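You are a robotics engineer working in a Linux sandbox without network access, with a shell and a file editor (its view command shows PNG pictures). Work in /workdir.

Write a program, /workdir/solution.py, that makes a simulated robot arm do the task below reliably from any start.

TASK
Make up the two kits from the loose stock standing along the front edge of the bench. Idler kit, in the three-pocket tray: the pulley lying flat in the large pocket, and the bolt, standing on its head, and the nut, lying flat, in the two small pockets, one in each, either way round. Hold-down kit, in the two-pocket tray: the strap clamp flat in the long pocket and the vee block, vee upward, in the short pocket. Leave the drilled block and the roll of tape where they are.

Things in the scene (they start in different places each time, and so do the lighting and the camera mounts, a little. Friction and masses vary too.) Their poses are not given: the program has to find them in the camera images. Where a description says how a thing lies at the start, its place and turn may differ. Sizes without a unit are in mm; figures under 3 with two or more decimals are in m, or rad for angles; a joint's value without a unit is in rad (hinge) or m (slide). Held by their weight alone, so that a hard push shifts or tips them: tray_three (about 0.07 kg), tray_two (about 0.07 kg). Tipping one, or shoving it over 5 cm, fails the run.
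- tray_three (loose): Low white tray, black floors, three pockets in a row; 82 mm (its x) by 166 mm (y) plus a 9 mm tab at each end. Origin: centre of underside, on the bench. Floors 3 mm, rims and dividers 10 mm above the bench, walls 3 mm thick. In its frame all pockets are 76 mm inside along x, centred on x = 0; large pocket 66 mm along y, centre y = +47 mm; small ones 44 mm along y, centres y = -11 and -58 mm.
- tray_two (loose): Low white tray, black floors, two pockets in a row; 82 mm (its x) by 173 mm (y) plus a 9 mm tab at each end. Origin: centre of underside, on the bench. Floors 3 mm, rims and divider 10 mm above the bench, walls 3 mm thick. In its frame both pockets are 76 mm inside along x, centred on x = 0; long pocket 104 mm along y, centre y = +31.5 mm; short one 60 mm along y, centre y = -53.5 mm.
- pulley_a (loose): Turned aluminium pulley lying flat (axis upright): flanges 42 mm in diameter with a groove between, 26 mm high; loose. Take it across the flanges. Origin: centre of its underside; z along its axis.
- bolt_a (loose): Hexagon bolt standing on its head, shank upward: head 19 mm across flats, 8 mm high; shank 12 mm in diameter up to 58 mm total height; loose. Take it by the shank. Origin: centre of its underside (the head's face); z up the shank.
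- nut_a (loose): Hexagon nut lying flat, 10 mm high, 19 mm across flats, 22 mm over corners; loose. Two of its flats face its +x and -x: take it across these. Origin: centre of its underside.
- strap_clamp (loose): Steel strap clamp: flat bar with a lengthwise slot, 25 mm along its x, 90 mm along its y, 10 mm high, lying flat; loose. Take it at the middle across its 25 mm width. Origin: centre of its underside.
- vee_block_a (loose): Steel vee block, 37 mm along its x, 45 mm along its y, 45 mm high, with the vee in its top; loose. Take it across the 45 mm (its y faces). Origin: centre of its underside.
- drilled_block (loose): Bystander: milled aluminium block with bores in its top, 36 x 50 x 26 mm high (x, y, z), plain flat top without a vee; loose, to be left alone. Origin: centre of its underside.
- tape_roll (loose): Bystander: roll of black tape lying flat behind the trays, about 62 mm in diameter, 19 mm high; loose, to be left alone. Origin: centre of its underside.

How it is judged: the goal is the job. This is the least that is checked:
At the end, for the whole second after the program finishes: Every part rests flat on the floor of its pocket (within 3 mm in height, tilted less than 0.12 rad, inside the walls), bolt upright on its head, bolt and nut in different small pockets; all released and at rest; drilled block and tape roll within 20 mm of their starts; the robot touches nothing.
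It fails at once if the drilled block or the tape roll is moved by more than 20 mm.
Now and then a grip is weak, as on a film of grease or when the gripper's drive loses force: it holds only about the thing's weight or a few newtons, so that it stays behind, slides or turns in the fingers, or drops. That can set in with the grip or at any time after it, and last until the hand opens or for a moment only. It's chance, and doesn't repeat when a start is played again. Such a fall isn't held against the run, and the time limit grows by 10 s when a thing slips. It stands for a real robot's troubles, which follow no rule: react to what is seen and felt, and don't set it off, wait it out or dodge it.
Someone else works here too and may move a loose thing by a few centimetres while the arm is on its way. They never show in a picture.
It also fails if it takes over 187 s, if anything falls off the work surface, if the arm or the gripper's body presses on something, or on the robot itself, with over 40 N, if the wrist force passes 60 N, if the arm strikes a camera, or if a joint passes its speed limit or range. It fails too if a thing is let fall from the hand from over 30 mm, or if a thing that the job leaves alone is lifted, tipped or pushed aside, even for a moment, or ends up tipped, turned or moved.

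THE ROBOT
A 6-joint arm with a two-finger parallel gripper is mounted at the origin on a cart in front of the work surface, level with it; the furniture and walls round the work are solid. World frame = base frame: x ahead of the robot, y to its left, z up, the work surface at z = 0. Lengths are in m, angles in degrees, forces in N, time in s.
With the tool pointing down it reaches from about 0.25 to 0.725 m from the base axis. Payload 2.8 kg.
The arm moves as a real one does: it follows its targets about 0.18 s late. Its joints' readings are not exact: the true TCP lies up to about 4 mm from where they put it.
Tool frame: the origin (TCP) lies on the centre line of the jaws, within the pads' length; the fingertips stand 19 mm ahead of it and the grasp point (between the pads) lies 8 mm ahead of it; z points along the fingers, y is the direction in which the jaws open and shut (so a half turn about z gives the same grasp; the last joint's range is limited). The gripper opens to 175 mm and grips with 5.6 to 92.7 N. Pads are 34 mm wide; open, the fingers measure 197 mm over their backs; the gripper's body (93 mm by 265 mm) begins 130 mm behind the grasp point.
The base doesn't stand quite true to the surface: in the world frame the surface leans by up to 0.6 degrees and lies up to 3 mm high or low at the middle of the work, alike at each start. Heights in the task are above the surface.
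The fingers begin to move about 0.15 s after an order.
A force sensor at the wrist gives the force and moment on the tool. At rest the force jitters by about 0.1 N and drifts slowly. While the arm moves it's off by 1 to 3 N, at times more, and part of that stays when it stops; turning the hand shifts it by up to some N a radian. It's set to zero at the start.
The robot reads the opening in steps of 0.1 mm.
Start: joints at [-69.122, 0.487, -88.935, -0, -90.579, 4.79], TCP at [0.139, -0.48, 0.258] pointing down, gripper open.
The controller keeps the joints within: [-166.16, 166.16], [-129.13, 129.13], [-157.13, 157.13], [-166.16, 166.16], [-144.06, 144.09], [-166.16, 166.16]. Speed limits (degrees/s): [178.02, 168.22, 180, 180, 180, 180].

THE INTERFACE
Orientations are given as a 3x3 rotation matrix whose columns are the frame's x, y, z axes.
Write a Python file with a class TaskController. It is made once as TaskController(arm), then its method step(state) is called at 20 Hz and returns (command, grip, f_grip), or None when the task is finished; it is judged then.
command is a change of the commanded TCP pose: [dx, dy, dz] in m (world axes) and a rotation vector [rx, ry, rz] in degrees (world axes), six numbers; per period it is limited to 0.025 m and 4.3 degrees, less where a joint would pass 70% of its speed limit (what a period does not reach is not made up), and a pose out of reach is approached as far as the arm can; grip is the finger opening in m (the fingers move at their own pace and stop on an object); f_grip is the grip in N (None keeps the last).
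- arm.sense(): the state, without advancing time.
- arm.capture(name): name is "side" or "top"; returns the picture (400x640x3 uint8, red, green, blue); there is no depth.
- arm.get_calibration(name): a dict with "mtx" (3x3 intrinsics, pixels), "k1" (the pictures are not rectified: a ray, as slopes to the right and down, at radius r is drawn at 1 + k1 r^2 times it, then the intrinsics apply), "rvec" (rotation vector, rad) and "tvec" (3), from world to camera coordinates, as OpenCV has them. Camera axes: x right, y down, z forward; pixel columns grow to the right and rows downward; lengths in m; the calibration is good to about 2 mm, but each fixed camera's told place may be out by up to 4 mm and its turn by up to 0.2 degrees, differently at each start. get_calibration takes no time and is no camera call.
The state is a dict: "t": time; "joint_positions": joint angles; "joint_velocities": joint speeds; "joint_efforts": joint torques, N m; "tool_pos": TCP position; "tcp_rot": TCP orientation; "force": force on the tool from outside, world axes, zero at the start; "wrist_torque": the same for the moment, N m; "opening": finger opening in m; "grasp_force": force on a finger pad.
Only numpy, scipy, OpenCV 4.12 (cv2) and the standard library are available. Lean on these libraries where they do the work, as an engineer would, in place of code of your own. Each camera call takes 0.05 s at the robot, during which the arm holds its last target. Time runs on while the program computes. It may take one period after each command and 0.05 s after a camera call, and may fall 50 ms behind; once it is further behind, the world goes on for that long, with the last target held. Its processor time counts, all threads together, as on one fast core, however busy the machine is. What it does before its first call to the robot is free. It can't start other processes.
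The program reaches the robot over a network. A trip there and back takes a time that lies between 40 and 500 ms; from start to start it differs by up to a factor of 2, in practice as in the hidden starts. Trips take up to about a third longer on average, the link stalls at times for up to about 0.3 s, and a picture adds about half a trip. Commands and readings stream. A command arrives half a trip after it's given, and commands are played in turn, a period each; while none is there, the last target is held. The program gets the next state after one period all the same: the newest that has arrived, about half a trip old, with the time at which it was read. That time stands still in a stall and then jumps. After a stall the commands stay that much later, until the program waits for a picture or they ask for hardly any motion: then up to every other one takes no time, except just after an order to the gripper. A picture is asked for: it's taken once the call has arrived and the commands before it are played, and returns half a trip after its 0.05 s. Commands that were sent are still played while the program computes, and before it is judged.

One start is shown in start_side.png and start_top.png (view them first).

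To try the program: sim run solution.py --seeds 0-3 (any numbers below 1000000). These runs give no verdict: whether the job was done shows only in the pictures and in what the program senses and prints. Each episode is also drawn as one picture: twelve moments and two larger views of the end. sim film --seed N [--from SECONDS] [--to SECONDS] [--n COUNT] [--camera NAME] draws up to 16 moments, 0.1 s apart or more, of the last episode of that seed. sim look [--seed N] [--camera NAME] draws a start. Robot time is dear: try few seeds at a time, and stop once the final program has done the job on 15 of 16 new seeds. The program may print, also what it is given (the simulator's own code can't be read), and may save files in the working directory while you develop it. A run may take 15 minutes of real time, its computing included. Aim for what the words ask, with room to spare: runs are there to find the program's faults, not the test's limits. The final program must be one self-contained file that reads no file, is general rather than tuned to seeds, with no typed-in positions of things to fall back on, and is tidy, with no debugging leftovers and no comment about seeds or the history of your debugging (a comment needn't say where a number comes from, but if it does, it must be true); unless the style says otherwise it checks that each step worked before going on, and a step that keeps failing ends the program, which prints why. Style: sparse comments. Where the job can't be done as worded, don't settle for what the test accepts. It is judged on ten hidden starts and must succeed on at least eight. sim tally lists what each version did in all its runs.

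View /workdir/start_side.png

View /workdir/start_top.png

```bash
cd /workdir; ls -la; sim --help; sim run --help; sim look --help; sim film --help; nproc; python3 -V
```

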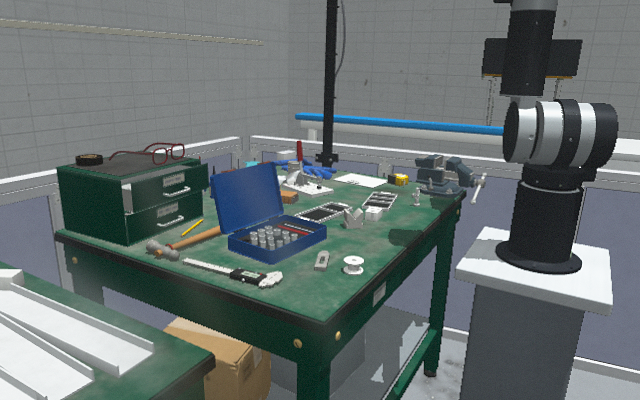

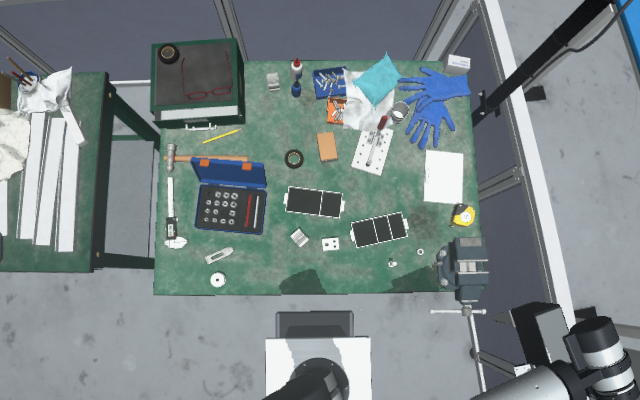

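```text
total 796
drwxr-xr-x  3 agent agent   4096 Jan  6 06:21 .
drwxr-xr-x 23 root  root    4096 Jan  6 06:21 ..
drwxr-xr-x  2 agent agent   4096 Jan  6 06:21 pics
-rw-r--r--  1 agent agent 439857 Jan  1  1970 start_side.png
-rw-r--r--  1 agent agent 356366 Jan  1  1970 start_top.png
usage: sim [-h] {run,look,film,tally} ...

positional arguments:
  {run,look,film,tally}

options:
  -h, --help            show this help message and exit
usage: sim run [-h] [--seeds SEEDS] [--film] program

positional arguments:
  program

options:
  -h, --help     show this help message and exit
  --seeds SEEDS
  --film
usage: sim look [-h] [--seed SEED] [--camera CAMERA]

options:
  -h, --help       show this help message and exit
  --seed SEED
  --camera CAMERA
usage: sim film [-h] [--seed SEED] [--from START] [--to STOP] [--n N]
                [--camera CAMERA]

options:
  -h, --help       show this help message and exit
  --seed SEED
  --from START
  --to STOP
  --n N
  --camera CAMERA
4
Python 3.13.15
```

```bash
cd /workdir; for s in 0 1; do sim look --seed $s; done; sim look --seed 2 --camera top; ls -la pics; sim tally
cat > probe.py <<'E'
import numpy as np, cv2, pickle, time, os
class TaskController:
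    def __init__(s, arm):
        s.arm=arm
        d={}
        st=arm.sense(); print(st)
        for n in ('top','side'):
            d[n]=[arm.capture(n) for _ in range(3)]; d['c'+n]=arm.get_calibration(n); print(d['c'+n]); print(arm.sense()['t'])
        os.makedirs('data',exist_ok=True)
        pickle.dump(d,open('data/p%d.pkl'%len(os.listdir('data')),'wb'))
    def step(s,st): return None
E
time sim run probe.py --seeds 0-1; ls data
```

```text
picture: /workdir/pics/look_1.png
picture: /workdir/pics/look_2.png
picture: /workdir/pics/look_3.png
total 1224
drwxr-xr-x 2 agent agent   4096 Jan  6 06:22 .
drwxr-xr-x 3 agent agent   4096 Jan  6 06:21 ..
-rw-r--r-- 1 agent agent 434786 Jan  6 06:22 look_1.png
-rw-r--r-- 1 agent agent 437119 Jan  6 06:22 look_2.png
-rw-r--r-- 1 agent agent 368329 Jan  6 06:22 look_3.png
no runs yet
seed 0: ran (3.63 s)
  peaks (forces smoothed over 0.04 s; joint_speed as a share of its limit): {'wrist_N': 0.03, 'joint_speed': 0.0}
  printed:
    {'t': 0.0, 'joint_positions': array([-6.91220229e+01,  5.11297073e-01, -8.89420190e+01,  6.40610965e-03,
           -9.05789223e+01,  4.78917897e+00]), 'joint_velocities': array([ 0.05804398, -0.03385745, -0.06862089, -0.01398801, -0.06701071,
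            0.01673503]), 'joint_efforts': array([ 1.10175756e-01, -2.59059559e+01,  3.14257766e+01, -1.52854532e+00,
           -2.26336527e-03,  6.16729548e-03]), 'tool_pos': array([ 0.13856502, -0.48034182,  0.25723614]), 'tcp_rot': array([[ 2.77127834e-01, -9.60833052e-01, -9.60609929e-05],
           [-9.60832888e-01, -2.77127843e-01,  5.65565969e-04],
           [-5.70035652e-04, -6.44355110e-05, -9.99999835e-01]]), 'force': array([0., 0., 0.]), 'wrist_torque': array([-5.89704563e-05, -8.29733160e-04,  5.01914218e-04]), 'grasp_force': 0.0, 'opening': 0.174936}
    {'mtx': array([[425.18193458,   0.        , 313.62750849],
           [  0.        , 425.18193458, 200.75297365],
           [  0.        ,   0.        ,   1.        ]]), 'k1': -0.09946673228429413, 'rvec': array([ 2.13314594, -2.12378292,  0.19695577]), 'tvec': array([0.03262267, 0.58038479, 1.24334148])}
    1.05
    {'mtx': array([[458.8222412 ,   0.        , 319.27351345],
           [  0.        , 458.8222412 , 204.20982058],
           [  0.        ,   0.        ,   1.        ]]), 'k1': -0.008601692026473033, 'rvec': array([ 0.56563332, -2.20354411,  1.67303618]), 'tvec': array([0.49618551, 0.09967684, 1.08282226])}
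    2.225
seed 1: ran (3.9 s)
  peaks (forces smoothed over 0.04 s; joint_speed as a share of its limit): {'wrist_N': 0.03, 'joint_speed': 0.0}
  printed:
    {'t': 0.0, 'joint_positions': array([-6.91216779e+01,  5.11613216e-01, -8.89425001e+01,  6.06273482e-03,
           -9.05788248e+01,  4.79009142e+00]), 'joint_velocities': array([-0.01602306,  0.01835464, -0.05282367,  0.02613127,  0.13909472,
            0.11019061]), 'joint_efforts': array([ 1.13489691e-01, -2.59259952e+01,  3.14333402e+01, -1.52627585e+00,
            1.46237122e-02,  1.42855309e-02]), 'tool_pos': array([ 0.13856476, -0.48033926,  0.25722953]), 'tcp_rot': array([[ 2.77118257e-01, -9.60835813e-01, -1.06016308e-04],
           [-9.60835643e-01, -2.77118271e-01,  5.74841181e-04],
           [-5.81707050e-04, -5.74347383e-05, -9.99999829e-01]]), 'force': array([0., 0., 0.]), 'wrist_torque': array([0.00961708, 0.00641102, 0.00362382]), 'grasp_force': 0.0, 'opening': 0.174936}
    {'mtx': array([[425.18193458,   0.        , 313.62750849],
           [  0.        , 425.18193458, 200.75297365],
           [  0.        ,   0.        ,   1.        ]]), 'k1': -0.09946673228429413, 'rvec': array([ 2.12384524, -2.16374501,  0.17652238]), 'tvec': array([0.02588444, 0.55071199, 1.25419086])}
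    1.175
    {'mtx': array([[458.8222412 ,   0.        , 319.27351345],
           [  0.        , 458.8222412 , 204.20982058],
           [  0.        ,   0.        ,   1.        ]]), 'k1': -0.008601692026473033, 'rvec': array([ 0.56173957, -2.23901452,  1.66198443]), 'tvec': array([0.49421022, 0.09822055, 1.09672619])}
    2.475
2 run
p0.pkl
p1.pkl

real	0m11.123s
user	0m0.040s
sys	0m0.020s
```

```bash
cd /workdir; cat > v.py <<'E'
import numpy as np, cv2, pickle,sys
for i in (0,1):
    d=pickle.load(open(f'data/p{i}.pkl','rb'))
    for n in ('top','side'):
        c=d['c'+n]; R=cv2.Rodrigues(c['rvec'])[0]; print(n,-R.T@c['tvec'],R[2])
        a=np.array(d[n],float); print('noise',a.std(0,ddof=1).mean())
    t=cv2.resize(d['top'][0][160:310,180:470],None,fx=5,fy=5,interpolation=cv2.INTER_CUBIC)
    s=cv2.resize(d['side'][0][160:310,220:510],None,fx=5,fy=5,interpolation=cv2.INTER_CUBIC)
    cv2.imwrite(f'pics/z{i}.png',np.vstack([t,s])[...,::-1])
E
python3 v.py
```

View /workdir/pics/z0.png

View /workdir/pics/z1.png

View /workdir/pics/look_3.png

```text
top [0.34725151 0.03955847 1.32727552] [ 0.17978972 -0.00338231 -0.98369925]
noise 0.6535193569090414
side [-0.0699973   1.12776072  0.38973799] [ 0.47512316 -0.83889658 -0.26553815]
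noise 1.9562454668706228
top [0.34949195 0.02810803 1.32439183] [ 0.15541623 -0.00961831 -0.98780225]
noise 0.6689646733710511
side [-0.0523967   1.13299894  0.41263464] [ 0.45618577 -0.84187164 -0.28835167]
noise 1.9193035167502572
```

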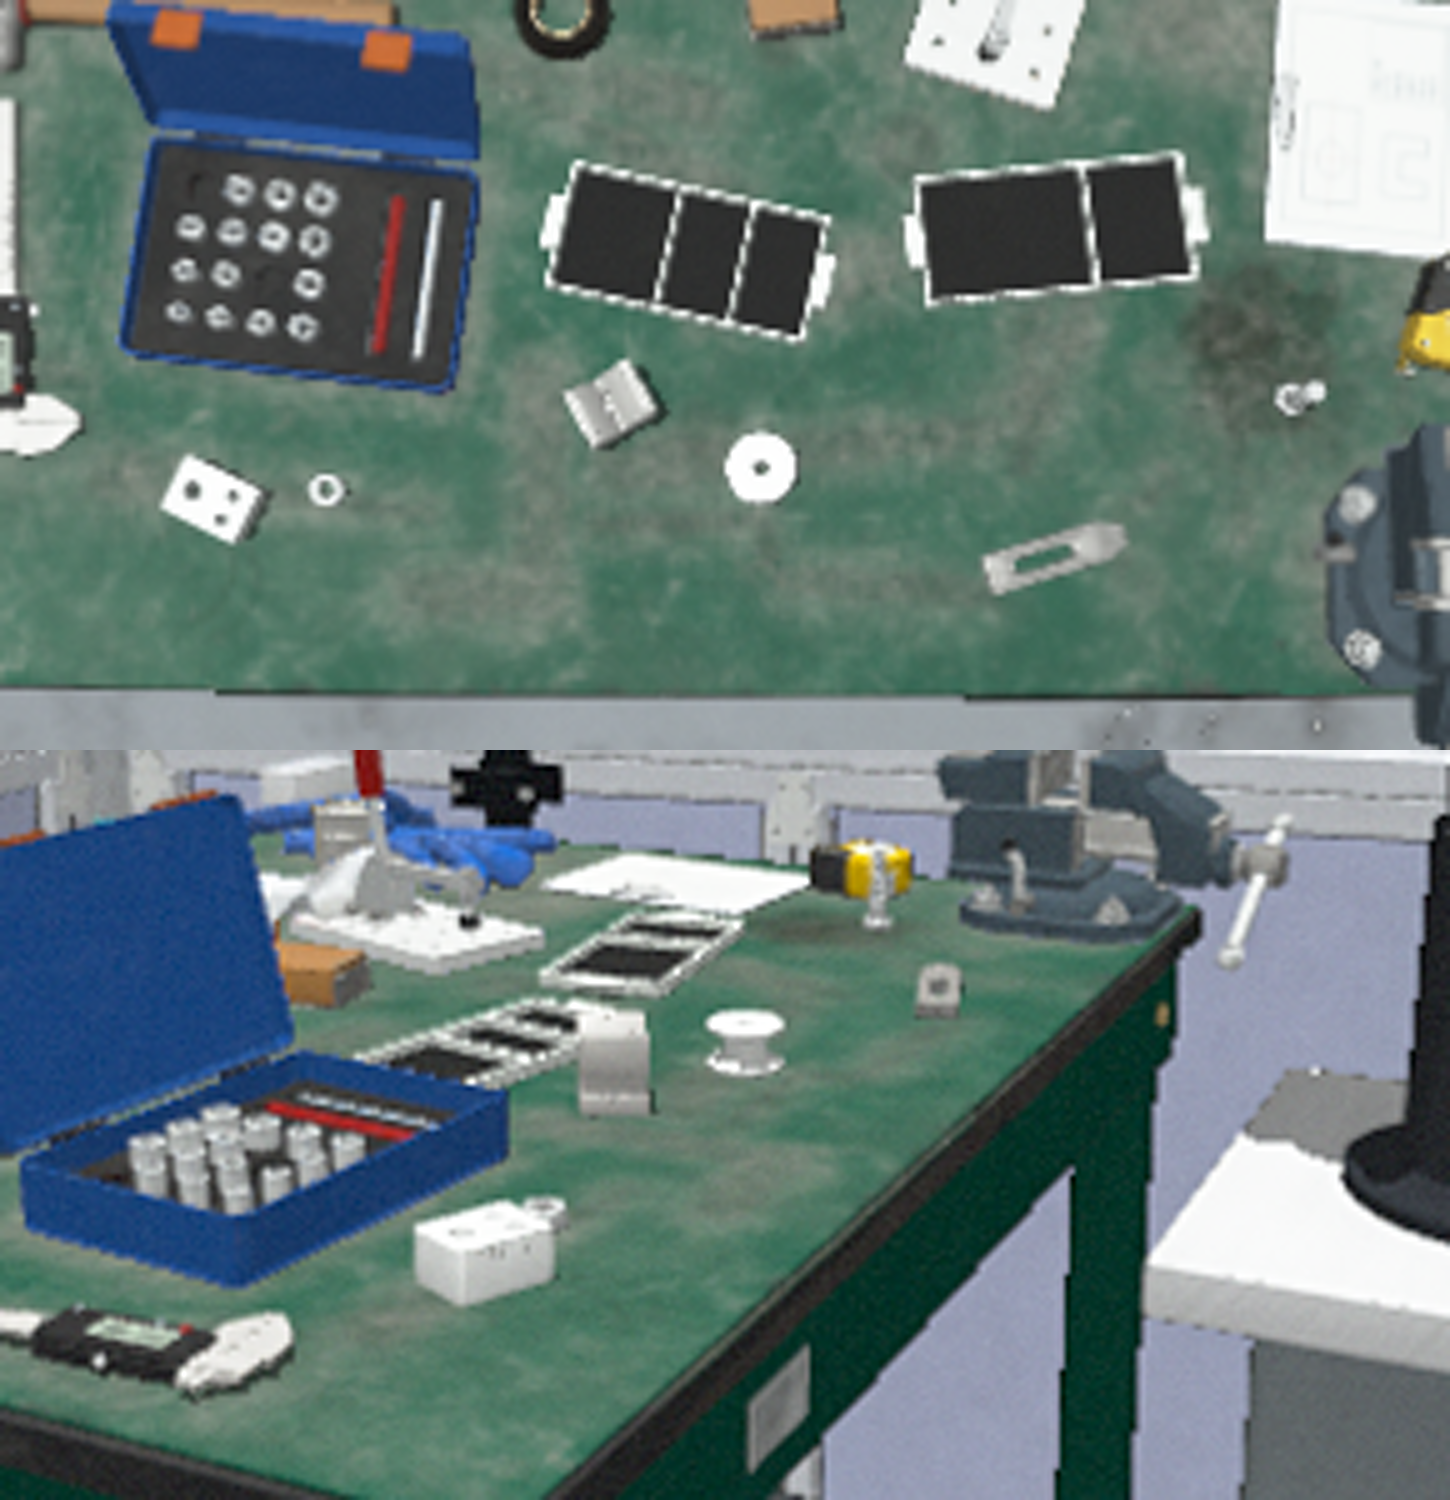

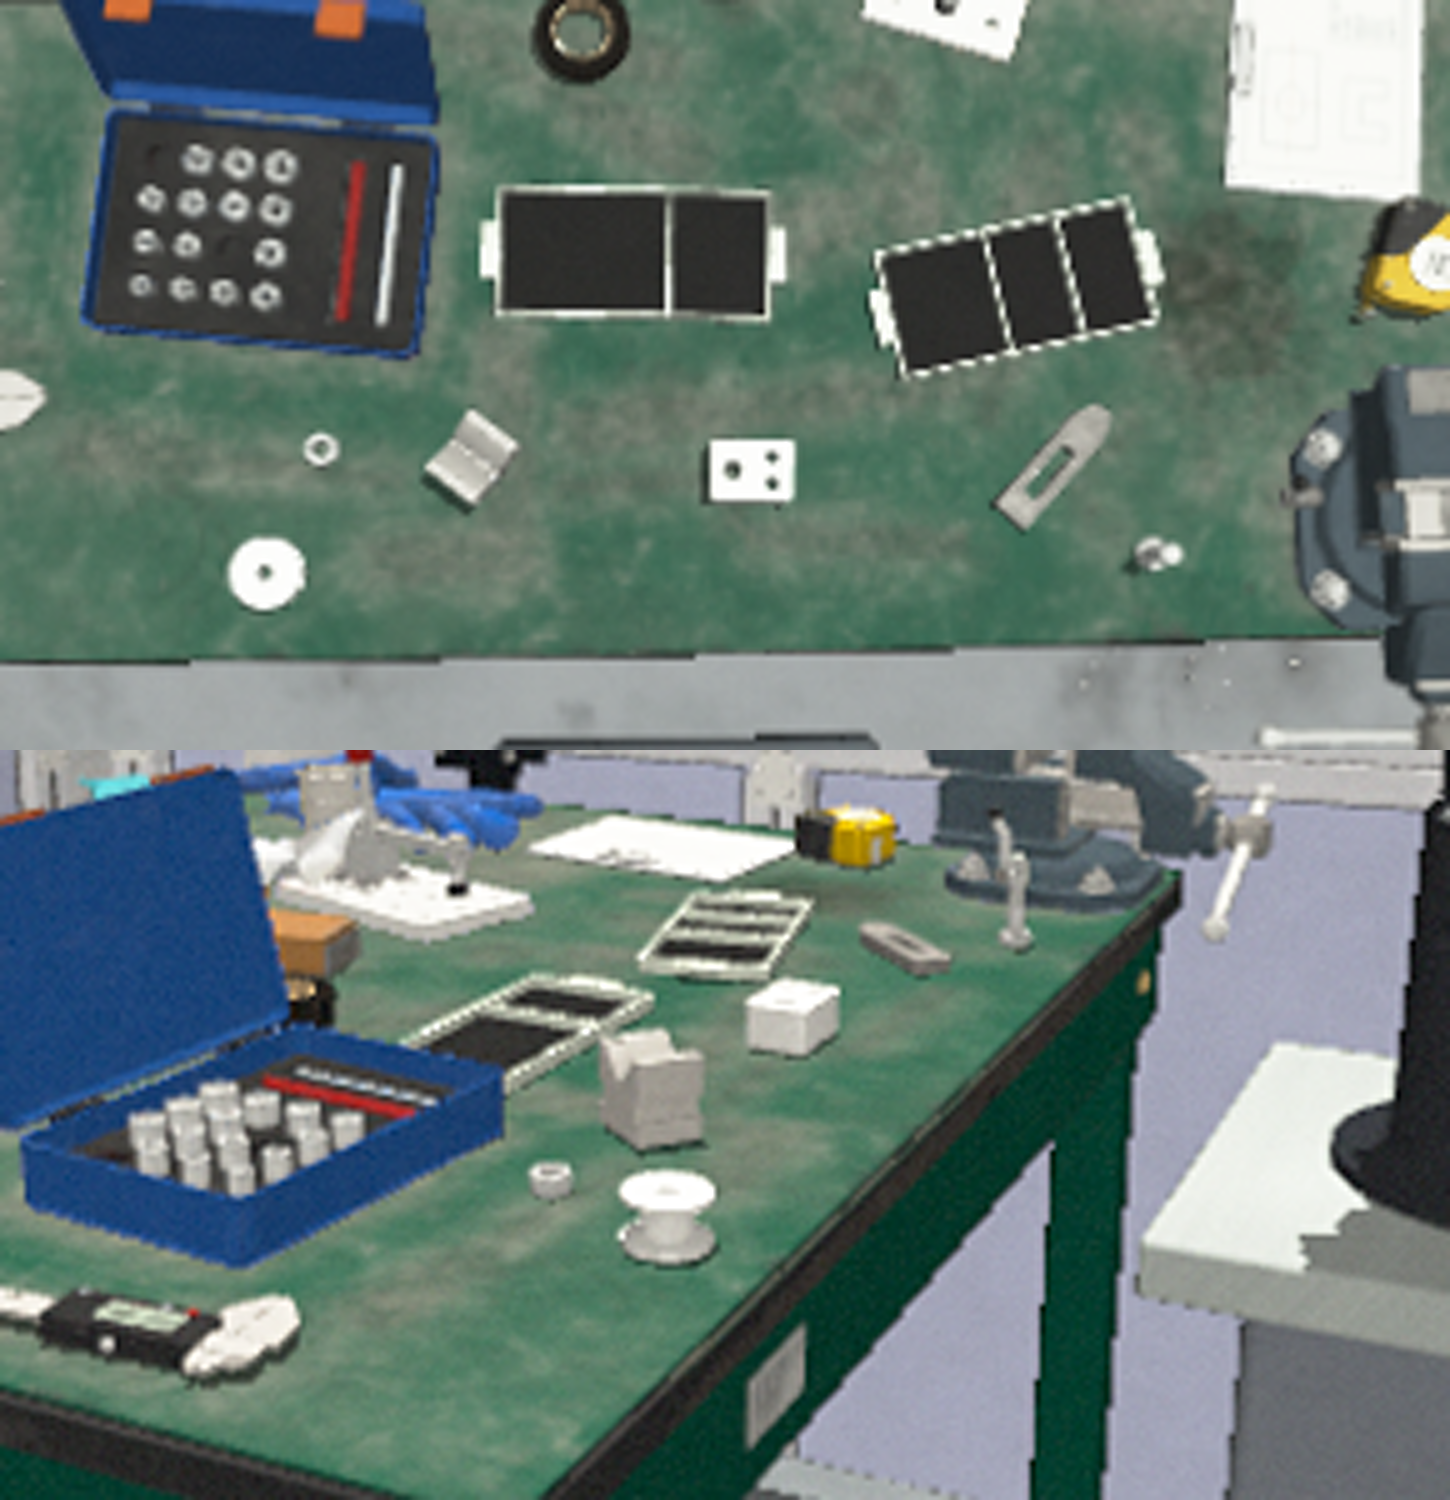

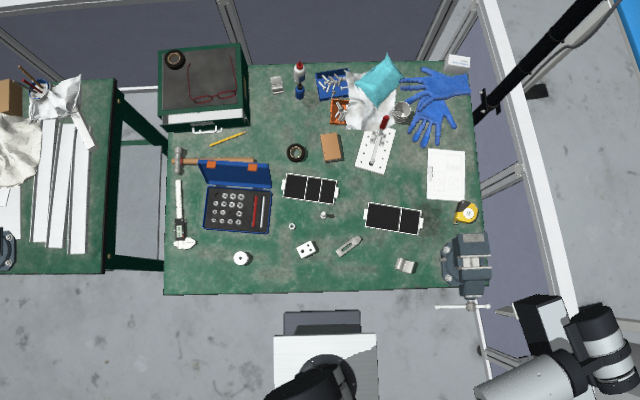

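```bash
cd /workdir; cat > probe.py <<'E'
import numpy as np, cv2, pickle, time, os
class TaskController:
    def __init__(s, arm):
        d={}
        for n in ('top','side'):
            d[n]=[arm.capture(n)]; d['c'+n]=arm.get_calibration(n)
        print(arm.sense()['t'])
        pickle.dump(d,open('data/p%d.pkl'%len(os.listdir('data')),'wb'))
    def step(s,st): return None
E
sim run probe.py --seeds 2-19 | grep -A1 printed | grep -v -e print -e '--' | tr '\n' ' '
cat > v.py <<'E'
import numpy as np, cv2, pickle,sys
def ortho(img,c,z=0,x0=.26,x1=.76,y0=-.5,y1=.5,s=.0015):
    X,Y=np.meshgrid(np.arange(x1,x0,-s),np.arange(y1,y0,-s),indexing='ij')
    P=np.stack([X,Y,X*0+z],-1).reshape(-1,3)
    uv=cv2.projectPoints(P,c['rvec'],c['tvec'],c['mtx'],np.array([c['k1'],0,0,0]))[0].reshape(*X.shape,2).astype('f')
    return cv2.remap(img,uv,None,cv2.INTER_CUBIC)
if __name__=='__main__':
  ims=[]
  for i in range(20):
    d=pickle.load(open(f'data/p{i}.pkl','rb'))
    ims.append(ortho(d['top'][0],d['ctop']))
  ims.append(np.median(ims,0).astype('u1'))
  cv2.imwrite('pics/o.png',np.vstack([np.hstack(ims[i:i+3]) for i in range(0,21,3)][:4])[...,::-1])
  cv2.imwrite('pics/o2.png',np.vstack([np.hstack(ims[i:i+3]) for i in range(0,21,3)][4:])[...,::-1])
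E
python3 v.py
```

View /workdir/pics/o.png

View /workdir/pics/o2.png

```text
    0.675     0.8083     0.8     0.9417     0.8417     0.7083     0.975     0.6917     0.8917     0.825     0.6917     0.5917     0.675     0.6167     0.725     0.5917     0.5917     0.675
```

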